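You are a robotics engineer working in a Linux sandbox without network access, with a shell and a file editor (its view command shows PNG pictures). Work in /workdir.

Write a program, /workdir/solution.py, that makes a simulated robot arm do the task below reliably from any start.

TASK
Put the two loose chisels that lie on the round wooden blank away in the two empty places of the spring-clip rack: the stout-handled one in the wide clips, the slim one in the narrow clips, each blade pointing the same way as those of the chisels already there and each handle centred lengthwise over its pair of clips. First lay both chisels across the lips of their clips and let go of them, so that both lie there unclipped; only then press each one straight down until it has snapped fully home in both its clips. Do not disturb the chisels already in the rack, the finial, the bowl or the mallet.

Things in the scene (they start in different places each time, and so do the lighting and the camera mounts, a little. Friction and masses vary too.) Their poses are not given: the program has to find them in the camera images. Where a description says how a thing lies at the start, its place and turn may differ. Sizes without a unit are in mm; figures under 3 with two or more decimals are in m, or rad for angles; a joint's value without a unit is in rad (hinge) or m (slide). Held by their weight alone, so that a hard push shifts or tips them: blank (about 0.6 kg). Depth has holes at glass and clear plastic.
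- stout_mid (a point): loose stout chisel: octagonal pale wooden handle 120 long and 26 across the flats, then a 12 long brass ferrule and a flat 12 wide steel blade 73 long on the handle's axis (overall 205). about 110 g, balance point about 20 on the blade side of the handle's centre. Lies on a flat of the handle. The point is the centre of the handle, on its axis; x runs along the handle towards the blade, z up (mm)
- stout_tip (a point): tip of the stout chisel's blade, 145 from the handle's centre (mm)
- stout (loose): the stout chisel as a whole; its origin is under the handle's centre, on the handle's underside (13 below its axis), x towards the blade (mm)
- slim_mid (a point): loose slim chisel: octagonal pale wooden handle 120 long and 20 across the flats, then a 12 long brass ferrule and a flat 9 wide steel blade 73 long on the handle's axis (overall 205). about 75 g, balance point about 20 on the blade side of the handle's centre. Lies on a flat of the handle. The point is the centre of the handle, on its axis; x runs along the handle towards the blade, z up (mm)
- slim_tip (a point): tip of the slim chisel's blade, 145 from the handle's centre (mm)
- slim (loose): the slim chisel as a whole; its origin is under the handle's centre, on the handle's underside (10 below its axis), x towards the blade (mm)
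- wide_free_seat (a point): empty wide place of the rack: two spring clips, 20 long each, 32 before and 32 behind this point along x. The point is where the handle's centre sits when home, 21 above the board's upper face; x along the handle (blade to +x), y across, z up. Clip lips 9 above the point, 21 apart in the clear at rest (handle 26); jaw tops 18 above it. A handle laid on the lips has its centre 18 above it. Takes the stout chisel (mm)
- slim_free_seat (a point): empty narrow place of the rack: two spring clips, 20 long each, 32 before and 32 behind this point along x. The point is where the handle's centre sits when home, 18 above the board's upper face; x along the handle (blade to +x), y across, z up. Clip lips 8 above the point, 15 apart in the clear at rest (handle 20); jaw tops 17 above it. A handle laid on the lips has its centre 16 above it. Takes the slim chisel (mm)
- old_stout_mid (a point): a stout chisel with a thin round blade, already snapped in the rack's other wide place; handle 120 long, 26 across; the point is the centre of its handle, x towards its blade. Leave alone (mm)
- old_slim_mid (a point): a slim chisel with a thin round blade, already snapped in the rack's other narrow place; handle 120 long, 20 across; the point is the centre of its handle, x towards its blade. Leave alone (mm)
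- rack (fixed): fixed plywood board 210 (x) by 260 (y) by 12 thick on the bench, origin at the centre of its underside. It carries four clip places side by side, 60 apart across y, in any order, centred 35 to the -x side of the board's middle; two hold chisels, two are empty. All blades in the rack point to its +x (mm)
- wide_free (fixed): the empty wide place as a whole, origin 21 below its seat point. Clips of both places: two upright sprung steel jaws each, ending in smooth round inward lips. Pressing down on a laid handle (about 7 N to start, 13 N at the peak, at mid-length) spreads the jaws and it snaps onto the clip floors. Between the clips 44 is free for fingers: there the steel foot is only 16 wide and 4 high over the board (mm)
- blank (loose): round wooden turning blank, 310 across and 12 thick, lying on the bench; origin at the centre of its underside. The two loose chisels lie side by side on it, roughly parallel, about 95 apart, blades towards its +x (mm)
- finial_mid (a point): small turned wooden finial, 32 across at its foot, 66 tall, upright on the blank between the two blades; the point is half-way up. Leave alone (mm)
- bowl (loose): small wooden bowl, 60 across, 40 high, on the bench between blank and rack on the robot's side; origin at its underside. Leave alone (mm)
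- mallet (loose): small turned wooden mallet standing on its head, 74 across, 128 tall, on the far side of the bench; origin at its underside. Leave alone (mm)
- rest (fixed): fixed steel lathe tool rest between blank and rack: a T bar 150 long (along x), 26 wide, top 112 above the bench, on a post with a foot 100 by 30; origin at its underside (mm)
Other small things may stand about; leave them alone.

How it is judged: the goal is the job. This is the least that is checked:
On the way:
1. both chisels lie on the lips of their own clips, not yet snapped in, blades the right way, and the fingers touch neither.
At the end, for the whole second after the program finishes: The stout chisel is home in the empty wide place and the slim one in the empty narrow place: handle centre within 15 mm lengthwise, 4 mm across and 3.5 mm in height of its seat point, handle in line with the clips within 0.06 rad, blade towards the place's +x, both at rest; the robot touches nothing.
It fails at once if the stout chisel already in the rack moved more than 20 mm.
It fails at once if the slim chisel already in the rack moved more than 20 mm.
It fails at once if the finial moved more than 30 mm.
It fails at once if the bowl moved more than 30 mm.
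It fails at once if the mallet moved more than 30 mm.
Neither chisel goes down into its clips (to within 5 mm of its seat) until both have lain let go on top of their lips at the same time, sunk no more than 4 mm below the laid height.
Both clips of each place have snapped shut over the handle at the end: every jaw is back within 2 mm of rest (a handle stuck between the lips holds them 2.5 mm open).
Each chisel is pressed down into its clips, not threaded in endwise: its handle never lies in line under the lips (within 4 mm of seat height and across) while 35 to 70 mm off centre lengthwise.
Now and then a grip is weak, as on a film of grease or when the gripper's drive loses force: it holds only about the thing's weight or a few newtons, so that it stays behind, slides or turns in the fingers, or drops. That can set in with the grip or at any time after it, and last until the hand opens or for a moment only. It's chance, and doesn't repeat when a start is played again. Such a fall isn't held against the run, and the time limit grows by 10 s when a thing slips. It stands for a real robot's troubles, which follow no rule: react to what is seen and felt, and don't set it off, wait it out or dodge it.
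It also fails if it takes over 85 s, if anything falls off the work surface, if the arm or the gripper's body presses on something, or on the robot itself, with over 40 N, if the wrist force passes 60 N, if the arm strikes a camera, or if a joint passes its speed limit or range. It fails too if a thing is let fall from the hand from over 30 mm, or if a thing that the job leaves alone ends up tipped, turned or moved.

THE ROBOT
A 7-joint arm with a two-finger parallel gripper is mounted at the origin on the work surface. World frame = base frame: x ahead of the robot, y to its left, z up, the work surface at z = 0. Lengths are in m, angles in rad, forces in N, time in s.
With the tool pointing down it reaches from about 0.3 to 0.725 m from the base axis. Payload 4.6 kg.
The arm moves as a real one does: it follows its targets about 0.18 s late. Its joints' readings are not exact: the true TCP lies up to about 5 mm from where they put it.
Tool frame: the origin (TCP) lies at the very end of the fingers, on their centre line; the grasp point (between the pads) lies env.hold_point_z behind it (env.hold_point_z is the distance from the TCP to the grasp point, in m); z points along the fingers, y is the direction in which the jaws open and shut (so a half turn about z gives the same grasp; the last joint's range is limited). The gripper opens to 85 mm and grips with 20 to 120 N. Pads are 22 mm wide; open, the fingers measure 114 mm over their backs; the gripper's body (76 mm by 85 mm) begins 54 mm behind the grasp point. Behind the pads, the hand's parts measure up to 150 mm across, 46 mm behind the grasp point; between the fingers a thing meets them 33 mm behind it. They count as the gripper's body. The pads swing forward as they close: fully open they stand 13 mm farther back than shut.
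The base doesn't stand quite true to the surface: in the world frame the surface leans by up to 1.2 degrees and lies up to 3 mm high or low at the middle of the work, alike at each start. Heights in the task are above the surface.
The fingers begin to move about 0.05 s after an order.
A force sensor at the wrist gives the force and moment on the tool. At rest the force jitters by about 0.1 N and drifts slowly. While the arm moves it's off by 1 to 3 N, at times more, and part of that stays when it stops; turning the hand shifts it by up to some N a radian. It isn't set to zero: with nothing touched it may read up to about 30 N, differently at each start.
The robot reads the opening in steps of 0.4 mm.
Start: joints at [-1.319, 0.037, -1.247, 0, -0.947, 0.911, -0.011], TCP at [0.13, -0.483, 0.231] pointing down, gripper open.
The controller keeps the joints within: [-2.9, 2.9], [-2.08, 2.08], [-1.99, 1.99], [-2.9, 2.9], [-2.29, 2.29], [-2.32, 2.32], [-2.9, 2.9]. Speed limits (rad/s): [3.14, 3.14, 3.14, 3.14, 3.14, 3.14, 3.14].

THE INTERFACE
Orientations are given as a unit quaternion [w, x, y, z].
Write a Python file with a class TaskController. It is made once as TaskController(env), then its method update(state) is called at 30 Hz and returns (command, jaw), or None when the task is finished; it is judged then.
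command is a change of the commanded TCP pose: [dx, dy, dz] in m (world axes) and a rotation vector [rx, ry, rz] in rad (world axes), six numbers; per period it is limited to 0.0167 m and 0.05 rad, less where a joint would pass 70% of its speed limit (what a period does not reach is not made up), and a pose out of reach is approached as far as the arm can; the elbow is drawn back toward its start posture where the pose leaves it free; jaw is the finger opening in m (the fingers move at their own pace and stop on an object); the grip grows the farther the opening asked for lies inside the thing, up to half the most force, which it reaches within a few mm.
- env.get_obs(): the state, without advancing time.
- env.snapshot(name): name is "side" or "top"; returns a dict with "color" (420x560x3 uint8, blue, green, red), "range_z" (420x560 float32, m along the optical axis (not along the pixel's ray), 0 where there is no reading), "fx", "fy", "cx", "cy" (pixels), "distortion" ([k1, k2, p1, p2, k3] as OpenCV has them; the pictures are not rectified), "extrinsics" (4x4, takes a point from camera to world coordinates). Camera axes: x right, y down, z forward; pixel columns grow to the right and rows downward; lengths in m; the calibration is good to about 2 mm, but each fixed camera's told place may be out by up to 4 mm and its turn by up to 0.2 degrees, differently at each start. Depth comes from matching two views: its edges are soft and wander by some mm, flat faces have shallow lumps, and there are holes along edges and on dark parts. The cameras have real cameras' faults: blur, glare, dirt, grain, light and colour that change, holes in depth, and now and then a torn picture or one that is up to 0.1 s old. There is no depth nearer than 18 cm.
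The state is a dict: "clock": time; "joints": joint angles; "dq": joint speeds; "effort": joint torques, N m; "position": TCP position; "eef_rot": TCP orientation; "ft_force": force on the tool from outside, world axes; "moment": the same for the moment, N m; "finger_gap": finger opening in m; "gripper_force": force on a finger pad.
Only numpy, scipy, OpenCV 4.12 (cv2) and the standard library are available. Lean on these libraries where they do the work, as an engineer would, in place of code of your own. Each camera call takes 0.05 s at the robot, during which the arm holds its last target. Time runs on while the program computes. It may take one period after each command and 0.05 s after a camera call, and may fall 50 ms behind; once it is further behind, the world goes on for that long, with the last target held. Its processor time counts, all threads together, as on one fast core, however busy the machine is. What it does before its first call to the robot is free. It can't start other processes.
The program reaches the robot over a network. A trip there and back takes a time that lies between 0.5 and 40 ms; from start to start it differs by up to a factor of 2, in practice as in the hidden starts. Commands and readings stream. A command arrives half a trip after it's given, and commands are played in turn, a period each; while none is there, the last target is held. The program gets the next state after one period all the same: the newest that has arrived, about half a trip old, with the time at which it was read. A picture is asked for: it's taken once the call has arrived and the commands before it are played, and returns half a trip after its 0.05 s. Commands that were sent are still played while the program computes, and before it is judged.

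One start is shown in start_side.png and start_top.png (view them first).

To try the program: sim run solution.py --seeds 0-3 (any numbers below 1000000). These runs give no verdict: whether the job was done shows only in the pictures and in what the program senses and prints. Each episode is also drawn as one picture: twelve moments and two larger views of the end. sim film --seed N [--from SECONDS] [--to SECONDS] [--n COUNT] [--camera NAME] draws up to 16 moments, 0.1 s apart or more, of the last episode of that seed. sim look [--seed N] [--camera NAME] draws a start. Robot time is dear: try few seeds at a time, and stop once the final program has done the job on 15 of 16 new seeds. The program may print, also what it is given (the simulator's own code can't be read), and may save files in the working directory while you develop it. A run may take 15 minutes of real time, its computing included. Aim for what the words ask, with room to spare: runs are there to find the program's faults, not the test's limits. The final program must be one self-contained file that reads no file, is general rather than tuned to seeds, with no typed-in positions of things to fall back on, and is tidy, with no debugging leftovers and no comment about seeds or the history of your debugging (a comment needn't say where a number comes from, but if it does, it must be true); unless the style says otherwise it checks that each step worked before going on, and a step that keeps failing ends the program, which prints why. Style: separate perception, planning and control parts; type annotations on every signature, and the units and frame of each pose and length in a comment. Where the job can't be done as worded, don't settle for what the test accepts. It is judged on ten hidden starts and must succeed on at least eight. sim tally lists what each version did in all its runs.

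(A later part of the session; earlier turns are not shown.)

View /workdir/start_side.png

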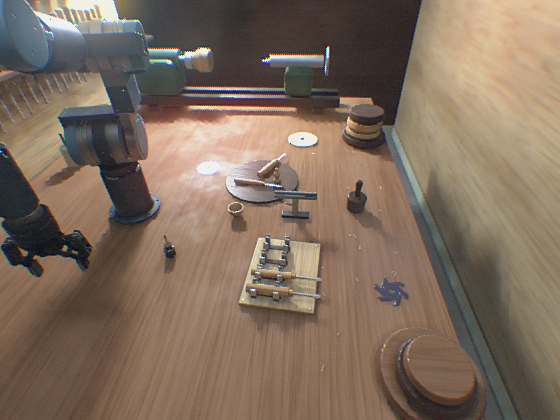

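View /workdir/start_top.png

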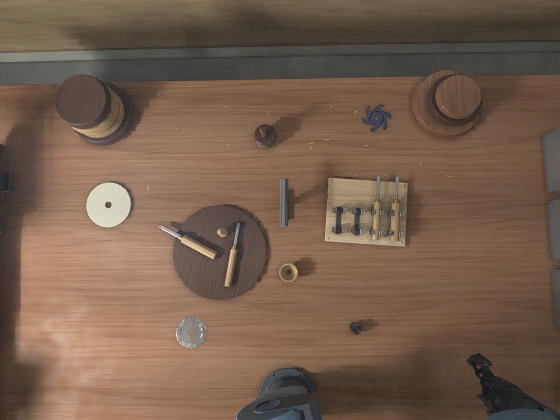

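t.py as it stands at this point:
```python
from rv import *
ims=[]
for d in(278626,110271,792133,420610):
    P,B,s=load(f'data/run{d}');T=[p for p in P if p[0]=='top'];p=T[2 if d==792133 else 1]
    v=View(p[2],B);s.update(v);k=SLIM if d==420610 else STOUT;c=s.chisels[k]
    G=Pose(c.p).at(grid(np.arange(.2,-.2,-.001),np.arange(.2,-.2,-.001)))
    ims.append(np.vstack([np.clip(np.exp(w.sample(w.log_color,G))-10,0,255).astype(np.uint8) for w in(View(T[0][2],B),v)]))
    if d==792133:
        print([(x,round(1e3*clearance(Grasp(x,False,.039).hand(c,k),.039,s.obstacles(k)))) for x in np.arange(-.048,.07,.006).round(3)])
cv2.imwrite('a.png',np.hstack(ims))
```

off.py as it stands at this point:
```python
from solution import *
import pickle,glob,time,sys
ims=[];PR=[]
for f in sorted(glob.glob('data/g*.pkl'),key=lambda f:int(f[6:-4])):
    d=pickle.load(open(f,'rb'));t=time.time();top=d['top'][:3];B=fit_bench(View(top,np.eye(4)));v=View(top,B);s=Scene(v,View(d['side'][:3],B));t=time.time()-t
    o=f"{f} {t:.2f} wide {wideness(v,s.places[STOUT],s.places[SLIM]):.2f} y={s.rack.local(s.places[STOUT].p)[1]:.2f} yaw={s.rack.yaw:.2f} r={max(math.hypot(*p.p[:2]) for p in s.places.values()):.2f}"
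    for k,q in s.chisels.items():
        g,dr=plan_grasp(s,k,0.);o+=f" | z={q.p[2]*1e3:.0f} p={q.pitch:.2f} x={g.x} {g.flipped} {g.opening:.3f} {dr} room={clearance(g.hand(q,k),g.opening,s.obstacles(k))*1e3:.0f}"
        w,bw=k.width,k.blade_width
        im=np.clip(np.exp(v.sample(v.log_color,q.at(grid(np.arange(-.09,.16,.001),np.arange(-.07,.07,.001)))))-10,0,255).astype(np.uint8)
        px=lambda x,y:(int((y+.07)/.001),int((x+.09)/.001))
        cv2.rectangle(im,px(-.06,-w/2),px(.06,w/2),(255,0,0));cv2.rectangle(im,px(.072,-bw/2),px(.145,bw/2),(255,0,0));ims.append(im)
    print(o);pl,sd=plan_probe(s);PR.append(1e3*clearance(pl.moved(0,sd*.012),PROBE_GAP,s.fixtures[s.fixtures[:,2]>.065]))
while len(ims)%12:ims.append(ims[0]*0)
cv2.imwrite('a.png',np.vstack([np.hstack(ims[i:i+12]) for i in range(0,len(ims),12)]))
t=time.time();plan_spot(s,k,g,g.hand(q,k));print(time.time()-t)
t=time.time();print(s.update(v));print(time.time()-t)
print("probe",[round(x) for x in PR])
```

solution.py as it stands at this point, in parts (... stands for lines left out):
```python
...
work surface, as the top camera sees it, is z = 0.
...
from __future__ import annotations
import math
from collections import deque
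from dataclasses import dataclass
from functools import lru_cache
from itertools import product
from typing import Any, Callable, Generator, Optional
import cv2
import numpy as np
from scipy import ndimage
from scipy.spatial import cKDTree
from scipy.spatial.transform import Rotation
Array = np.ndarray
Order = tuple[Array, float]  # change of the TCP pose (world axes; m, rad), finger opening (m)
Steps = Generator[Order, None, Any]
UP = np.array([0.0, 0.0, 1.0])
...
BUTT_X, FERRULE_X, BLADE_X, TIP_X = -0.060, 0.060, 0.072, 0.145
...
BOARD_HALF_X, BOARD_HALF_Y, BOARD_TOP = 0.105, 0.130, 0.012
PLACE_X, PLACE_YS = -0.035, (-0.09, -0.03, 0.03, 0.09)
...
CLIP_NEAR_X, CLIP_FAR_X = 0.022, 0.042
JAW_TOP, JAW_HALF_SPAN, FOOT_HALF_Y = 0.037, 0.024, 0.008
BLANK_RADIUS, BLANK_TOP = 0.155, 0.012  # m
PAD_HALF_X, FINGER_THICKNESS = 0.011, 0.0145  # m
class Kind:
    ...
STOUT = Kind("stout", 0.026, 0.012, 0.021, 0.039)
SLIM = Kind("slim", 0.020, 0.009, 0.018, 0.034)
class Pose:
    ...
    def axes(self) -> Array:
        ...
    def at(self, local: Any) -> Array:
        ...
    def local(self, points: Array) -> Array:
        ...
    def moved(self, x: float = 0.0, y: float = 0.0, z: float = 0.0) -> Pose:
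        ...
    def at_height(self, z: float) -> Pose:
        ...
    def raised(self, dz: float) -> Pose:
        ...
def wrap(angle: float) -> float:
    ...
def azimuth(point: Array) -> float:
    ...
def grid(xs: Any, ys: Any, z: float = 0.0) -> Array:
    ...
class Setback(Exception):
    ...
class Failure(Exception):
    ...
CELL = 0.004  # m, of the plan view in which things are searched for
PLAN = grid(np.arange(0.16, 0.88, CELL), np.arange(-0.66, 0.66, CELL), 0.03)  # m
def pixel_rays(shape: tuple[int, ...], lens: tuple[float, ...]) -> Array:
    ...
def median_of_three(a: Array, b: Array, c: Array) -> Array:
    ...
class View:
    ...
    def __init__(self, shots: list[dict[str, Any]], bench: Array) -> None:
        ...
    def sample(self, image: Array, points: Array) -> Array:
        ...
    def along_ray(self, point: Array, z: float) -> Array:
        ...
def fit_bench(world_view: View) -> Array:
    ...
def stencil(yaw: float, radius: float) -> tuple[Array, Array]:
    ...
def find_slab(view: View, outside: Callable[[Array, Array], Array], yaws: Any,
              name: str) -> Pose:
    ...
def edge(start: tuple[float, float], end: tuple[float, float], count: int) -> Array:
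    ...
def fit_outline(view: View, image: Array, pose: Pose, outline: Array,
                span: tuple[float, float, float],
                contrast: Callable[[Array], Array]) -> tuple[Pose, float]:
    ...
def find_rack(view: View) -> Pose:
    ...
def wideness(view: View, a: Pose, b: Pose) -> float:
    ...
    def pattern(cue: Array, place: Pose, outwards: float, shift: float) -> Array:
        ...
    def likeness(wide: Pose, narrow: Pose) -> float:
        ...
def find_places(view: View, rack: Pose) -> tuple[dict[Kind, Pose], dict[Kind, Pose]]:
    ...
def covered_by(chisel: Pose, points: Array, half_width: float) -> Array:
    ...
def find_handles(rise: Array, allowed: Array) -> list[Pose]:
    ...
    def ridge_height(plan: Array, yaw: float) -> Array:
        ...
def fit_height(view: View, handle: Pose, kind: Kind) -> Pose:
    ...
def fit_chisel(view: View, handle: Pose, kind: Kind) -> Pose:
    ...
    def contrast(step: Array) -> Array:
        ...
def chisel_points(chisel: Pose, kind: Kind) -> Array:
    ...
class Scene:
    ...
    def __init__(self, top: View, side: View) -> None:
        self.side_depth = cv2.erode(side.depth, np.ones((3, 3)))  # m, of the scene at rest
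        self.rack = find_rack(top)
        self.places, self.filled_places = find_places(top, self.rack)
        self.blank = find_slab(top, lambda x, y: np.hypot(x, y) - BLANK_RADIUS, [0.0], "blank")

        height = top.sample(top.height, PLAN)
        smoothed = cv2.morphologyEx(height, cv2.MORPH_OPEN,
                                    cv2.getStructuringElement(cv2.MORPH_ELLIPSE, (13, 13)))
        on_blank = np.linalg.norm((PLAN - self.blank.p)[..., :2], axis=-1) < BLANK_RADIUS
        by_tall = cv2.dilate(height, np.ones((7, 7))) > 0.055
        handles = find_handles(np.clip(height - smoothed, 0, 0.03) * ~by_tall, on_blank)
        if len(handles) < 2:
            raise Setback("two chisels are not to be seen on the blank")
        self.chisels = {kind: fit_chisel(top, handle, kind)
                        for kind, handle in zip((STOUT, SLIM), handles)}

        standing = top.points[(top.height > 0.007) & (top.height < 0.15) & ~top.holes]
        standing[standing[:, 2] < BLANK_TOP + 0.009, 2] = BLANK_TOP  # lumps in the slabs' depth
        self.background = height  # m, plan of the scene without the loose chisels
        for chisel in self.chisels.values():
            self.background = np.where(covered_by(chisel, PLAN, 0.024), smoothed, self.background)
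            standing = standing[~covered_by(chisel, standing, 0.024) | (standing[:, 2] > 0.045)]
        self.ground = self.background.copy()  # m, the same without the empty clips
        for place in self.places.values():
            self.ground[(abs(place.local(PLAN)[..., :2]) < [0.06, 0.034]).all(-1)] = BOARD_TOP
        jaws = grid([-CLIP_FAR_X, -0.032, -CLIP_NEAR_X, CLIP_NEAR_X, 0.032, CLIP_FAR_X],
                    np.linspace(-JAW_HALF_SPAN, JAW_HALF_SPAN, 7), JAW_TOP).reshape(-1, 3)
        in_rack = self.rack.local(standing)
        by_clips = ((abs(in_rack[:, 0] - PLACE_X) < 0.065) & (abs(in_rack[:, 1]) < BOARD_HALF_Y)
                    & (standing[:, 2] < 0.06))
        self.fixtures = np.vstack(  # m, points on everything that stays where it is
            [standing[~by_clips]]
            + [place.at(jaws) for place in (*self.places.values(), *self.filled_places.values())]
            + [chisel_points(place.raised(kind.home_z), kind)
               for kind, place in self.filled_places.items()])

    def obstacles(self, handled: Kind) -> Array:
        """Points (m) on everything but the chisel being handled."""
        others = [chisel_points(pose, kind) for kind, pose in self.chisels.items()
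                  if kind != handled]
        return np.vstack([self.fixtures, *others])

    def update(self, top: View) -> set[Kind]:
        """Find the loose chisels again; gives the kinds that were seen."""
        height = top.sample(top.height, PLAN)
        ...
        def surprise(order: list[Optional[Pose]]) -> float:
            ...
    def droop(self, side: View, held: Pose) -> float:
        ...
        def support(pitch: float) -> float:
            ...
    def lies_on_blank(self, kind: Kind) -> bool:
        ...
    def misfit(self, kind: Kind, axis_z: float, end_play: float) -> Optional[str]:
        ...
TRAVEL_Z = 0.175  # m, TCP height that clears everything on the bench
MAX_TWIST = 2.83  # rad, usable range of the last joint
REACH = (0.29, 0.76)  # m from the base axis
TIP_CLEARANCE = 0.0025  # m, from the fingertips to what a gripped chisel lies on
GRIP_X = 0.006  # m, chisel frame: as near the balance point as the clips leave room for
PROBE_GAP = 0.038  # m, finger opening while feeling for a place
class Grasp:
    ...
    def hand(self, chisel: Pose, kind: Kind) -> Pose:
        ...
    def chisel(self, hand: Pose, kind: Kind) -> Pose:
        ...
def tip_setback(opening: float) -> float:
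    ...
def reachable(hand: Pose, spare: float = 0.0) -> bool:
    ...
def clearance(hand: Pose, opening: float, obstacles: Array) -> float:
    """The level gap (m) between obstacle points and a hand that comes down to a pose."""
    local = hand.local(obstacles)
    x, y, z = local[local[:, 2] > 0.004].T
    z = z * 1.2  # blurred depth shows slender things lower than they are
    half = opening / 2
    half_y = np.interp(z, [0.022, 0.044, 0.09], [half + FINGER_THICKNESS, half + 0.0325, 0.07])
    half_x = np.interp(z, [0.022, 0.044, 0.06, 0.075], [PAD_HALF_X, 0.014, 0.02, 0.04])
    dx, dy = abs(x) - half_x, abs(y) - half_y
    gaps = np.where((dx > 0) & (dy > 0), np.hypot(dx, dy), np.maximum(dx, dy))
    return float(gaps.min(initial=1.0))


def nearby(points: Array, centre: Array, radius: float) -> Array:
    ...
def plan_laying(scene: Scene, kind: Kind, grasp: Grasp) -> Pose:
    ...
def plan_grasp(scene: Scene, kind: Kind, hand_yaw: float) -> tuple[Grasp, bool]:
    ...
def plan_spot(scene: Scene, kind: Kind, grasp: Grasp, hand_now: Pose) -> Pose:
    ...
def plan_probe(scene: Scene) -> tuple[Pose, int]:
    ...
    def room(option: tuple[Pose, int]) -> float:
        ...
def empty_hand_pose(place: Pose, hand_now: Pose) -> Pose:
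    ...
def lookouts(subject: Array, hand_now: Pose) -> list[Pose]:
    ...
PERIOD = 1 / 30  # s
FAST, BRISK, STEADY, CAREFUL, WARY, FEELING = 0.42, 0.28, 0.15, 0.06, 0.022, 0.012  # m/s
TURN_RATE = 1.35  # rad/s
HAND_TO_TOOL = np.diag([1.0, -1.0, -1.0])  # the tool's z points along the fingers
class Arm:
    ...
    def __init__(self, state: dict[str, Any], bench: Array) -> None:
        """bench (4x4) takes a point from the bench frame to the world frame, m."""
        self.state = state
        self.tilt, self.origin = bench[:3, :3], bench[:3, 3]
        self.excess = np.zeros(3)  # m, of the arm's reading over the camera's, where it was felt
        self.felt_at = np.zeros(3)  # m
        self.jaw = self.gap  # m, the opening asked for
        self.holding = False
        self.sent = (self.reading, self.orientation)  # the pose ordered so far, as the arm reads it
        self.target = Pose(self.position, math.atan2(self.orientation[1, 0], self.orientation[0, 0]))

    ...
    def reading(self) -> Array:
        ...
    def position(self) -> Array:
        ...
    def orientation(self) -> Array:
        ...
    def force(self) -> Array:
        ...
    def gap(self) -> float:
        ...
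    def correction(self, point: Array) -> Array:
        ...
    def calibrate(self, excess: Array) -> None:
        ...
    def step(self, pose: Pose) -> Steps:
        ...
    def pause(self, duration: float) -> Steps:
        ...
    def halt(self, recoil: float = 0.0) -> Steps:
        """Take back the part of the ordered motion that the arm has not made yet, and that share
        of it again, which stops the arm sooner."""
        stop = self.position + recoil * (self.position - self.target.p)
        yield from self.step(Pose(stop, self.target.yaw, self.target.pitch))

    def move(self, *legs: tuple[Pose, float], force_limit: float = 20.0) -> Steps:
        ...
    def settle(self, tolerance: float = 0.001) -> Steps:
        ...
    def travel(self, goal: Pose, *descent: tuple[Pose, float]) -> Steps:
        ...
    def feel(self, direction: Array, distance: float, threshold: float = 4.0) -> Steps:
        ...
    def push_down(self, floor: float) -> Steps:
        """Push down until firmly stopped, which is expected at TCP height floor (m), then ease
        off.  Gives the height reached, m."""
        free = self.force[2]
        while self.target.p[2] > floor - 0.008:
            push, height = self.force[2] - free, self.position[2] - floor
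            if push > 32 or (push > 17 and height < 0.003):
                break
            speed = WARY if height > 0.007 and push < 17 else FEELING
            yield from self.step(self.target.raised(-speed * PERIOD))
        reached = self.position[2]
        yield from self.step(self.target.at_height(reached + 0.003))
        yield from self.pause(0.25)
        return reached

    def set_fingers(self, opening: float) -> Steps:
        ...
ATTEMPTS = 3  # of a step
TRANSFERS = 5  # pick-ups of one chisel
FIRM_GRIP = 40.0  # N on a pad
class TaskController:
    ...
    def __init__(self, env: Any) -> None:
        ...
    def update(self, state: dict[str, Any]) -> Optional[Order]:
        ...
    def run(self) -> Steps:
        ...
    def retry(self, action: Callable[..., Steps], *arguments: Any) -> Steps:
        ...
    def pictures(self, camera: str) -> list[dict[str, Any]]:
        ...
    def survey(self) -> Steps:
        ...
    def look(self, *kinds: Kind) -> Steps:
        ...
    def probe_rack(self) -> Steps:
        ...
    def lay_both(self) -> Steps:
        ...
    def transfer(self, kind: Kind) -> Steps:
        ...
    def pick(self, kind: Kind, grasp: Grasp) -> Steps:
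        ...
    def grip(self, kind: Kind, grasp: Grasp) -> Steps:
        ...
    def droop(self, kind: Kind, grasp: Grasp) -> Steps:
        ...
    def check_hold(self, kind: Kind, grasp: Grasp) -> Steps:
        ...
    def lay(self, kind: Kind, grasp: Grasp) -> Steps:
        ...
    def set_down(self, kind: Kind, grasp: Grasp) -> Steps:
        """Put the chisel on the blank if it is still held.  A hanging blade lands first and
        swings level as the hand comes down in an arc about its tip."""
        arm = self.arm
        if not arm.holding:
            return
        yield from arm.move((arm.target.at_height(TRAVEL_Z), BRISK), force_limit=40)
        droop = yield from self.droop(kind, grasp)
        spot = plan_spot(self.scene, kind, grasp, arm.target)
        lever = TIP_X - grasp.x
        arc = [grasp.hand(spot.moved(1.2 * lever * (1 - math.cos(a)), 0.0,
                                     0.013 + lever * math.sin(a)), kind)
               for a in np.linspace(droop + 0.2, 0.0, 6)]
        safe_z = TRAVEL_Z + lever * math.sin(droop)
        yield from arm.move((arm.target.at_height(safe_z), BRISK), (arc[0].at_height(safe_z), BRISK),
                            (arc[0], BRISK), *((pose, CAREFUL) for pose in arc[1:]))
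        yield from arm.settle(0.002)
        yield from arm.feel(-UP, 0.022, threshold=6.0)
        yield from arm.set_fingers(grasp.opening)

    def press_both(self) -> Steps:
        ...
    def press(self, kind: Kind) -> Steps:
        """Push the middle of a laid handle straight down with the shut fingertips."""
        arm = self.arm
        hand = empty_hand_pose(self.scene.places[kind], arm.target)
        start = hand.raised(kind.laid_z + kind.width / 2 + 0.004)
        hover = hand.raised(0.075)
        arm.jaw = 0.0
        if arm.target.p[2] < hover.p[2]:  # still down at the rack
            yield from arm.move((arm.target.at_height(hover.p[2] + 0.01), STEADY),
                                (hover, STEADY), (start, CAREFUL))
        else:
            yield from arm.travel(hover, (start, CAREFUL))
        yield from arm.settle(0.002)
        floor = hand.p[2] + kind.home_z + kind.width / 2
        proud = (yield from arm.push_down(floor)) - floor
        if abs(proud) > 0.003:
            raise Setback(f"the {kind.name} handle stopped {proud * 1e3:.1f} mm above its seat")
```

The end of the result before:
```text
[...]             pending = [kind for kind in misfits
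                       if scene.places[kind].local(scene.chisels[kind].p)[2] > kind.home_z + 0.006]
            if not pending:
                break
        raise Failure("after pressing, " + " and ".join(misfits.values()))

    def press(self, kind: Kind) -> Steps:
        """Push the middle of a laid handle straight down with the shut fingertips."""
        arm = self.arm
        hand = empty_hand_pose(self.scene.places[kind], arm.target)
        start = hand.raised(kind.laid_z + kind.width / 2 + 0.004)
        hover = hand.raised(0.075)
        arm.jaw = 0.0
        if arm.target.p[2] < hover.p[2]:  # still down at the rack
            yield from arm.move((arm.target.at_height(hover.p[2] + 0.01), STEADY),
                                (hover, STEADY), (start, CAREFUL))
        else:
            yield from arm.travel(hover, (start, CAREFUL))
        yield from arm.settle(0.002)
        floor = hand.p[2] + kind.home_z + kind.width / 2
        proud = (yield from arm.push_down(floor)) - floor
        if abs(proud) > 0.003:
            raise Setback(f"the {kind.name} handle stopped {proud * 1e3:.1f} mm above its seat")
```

```bash
cd /workdir; cat > e11.py <<'E'
exec(open('ed.py').read())
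rep("        standing = top.points[(top.height","    def obstacles",'''        self.background = height  # m, plan of the scene without the loose chisels
        for chisel in self.chisels.values():
            self.background = np.where(covered_by(chisel, PLAN, 0.024), smoothed, self.background)
        self.ground = self.background.copy()  # m, the same without the empty clips
        for place in self.places.values():
            self.ground[(abs(place.local(PLAN)[..., :2]) < [0.06, 0.034]).all(-1)] = BOARD_TOP
        self.fixtures = self.find_fixtures(top)

    def find_fixtures(self, top: View) -> Array:
        """Points (m) on everything that stays where it is.  The clips are too fine for the depth
        picture, so they and the chisels in them are put in from their dimensions."""
        seen = top.points[(top.height > 0.007) & (top.height < 0.15) & ~top.holes]
        seen[seen[:, 2] < BLANK_TOP + 0.009, 2] = BLANK_TOP  # flattens lumps on board and blank
        for chisel in self.chisels.values():
            seen = seen[~covered_by(chisel, seen, 0.024) | (seen[:, 2] > 0.045)]
        x, y, z = self.rack.local(seen).T
        by_clips = (abs(x - PLACE_X) < 0.065) & (abs(y) < BOARD_HALF_Y) & (z < 0.06)
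        clip_xs = np.linspace(CLIP_NEAR_X, CLIP_FAR_X, 3)
        jaws = grid(np.r_[clip_xs, -clip_xs], np.linspace(-JAW_HALF_SPAN, JAW_HALF_SPAN, 7),
                    JAW_TOP).reshape(-1, 3)
        return np.vstack(
            [seen[~by_clips]]
            + [place.at(jaws) for place in (*self.places.values(), *self.filled_places.values())]
            + [chisel_points(place.raised(kind.home_z), kind)
               for kind, place in self.filled_places.items()])

''')
sub("        self.target = Pose(self.position, math.atan2(self.orientation[1, 0], self.orientation[0, 0]))","        heading = self.orientation[:, 0]\n        self.target = Pose(self.position, math.atan2(heading[1], heading[0]))")
sub('''BRISK), (arc[0].at_height(safe_z), BRISK),
                            (arc[0], BRISK), *((pose, CAREFUL) for pose in arc[1:]))''','''BRISK),
                            (arc[0].at_height(safe_z), BRISK), (arc[0], BRISK),
                            *((pose, CAREFUL) for pose in arc[1:]))''')
sub("push > 17 and height < 0.003","push > 17 and height < 0.002")
sub("abs(proud) > 0.003","abs(proud) > 0.0025")
sub('''ordered motion that the arm has not made yet, and that share
        of it again, which''','''ordered motion that the arm has not made yet, and the share
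        recoil of it again, which''')
sub("    z = z * 1.2  # blurred depth shows slender things lower than they are\n    half = opening / 2\n","    z = z * 1.2  # blurred depth shows slender things lower than they are\n    half = opening / 2  # the hand's half sizes below are by height over the fingertips, m\n")
open('solution.py','w').write(s)
E
python3 e11.py; cat > t.py <<'E'
from solution import *
import pickle,glob
R=[]
for f in glob.glob('data/g*.pkl'):
    d=pickle.load(open(f,'rb'));top=d['top'][:3];B=fit_bench(View(top,np.eye(4)));s=Scene(View(top,B),View(d['side'][:3],B))
    for k in(STOUT,SLIM):
        g,dr=plan_grasp(s,k,0.);c=s.chisels[k];sp=plan_spot(s,k,g,g.hand(c,k));r=clearance(g.hand(sp,k),g.opening,s.obstacles(k))
        s.chisels[k]=sp;g2,d2=plan_grasp(s,k,0.);s.chisels[k]=c;R.append((round(r*1e3),d2))
print(sorted(R)[:5],all(r[1] for r in R))
E
python3 t.py; sim run solution.py --seeds 100-107
```

```text
[(17, np.True_), (27, np.True_), (29, np.True_), (30, np.True_), (31, np.True_)] True
seed 100: ran (60.03 s, 1.06 s of it while the program computed)
  peaks (forces smoothed over 0.04 s; joint_speed as a share of its limit): {'wrist_N': 31.93, 'joint_speed': 0.59}
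  printed:
    Picking up again: the slim chisel is off by 9 mm lengthwise, 1 mm across, 0 mm in height and -0.01 rad.
    Done: both chisels are home.
seed 101: ran (46.49 s, 0.94 s of it while the program computed)
  peaks (forces smoothed over 0.04 s; joint_speed as a share of its limit): {'wrist_N': 26.75, 'joint_speed': 0.44}
  printed:
    Done: both chisels are home.
seed 102: ran (58.83 s, 1.05 s of it while the program computed)
  peaks (forces smoothed over 0.04 s; joint_speed as a share of its limit): {'wrist_N': 30.02, 'joint_speed': 0.55}
  printed:
    Picking up again: the stout chisel is off by 154 mm lengthwise, -472 mm across, -26 mm in height and -2.70 rad.
    Done: both chisels are home.
seed 103: ran (48.41 s, 0.88 s of it while the program computed)
  peaks (forces smoothed over 0.04 s; joint_speed as a share of its limit): {'wrist_N': 30.12, 'joint_speed': 0.4}
  printed:
    Done: both chisels are home.
seed 104: stopped at 32.94 s: the force at the wrist passed 60 N (32.94 s, 0.73 s of it while the program computed)
  peaks (forces smoothed over 0.04 s; joint_speed as a share of its limit): {'wrist_N': 65.87, 'joint_speed': 0.7}
  printed:
    Setback with the stout chisel: the arm does not reach its target.
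    Picking up again: the stout chisel is off by -118 mm lengthwise, -517 mm across, -25 mm in height and -0.04 rad.
seed 105: ran (47.25 s, 0.86 s of it while the program computed)
  peaks (forces smoothed over 0.04 s; joint_speed as a share of its limit): {'wrist_N': 32.62, 'joint_speed': 0.42}
  printed:
    Done: both chisels are home.
seed 106: ran (45.17 s, 0.92 s of it while the program computed)
  peaks (forces smoothed over 0.04 s; joint_speed as a share of its limit): {'wrist_N': 26.17, 'joint_speed': 0.38}
  printed:
    Done: both chisels are home.
seed 107: ran (60.81 s, 1.02 s of it while the program computed)
  peaks (forces smoothed over 0.04 s; joint_speed as a share of its limit): {'wrist_N': 29.61, 'joint_speed': 0.58}
  printed:
    Picking up again: the stout chisel is off by 11 mm lengthwise, -0 mm across, -1 mm in height and -0.00 rad.
    Done: both chisels are home.
seed 100 drawn, picture: /workdir/pics/film_76_100.png
seed 101 drawn, picture: /workdir/pics/film_76_101.png
seed 102 drawn, picture: /workdir/pics/film_76_102.png
seed 103 drawn, picture: /workdir/pics/film_76_103.png
seed 104 drawn, picture: /workdir/pics/film_76_104.png
seed 105 drawn, picture: /workdir/pics/film_76_105.png
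seed 106 drawn, picture: /workdir/pics/film_76_106.png
seed 107 drawn, picture: /workdir/pics/film_76_107.png
8 run
```

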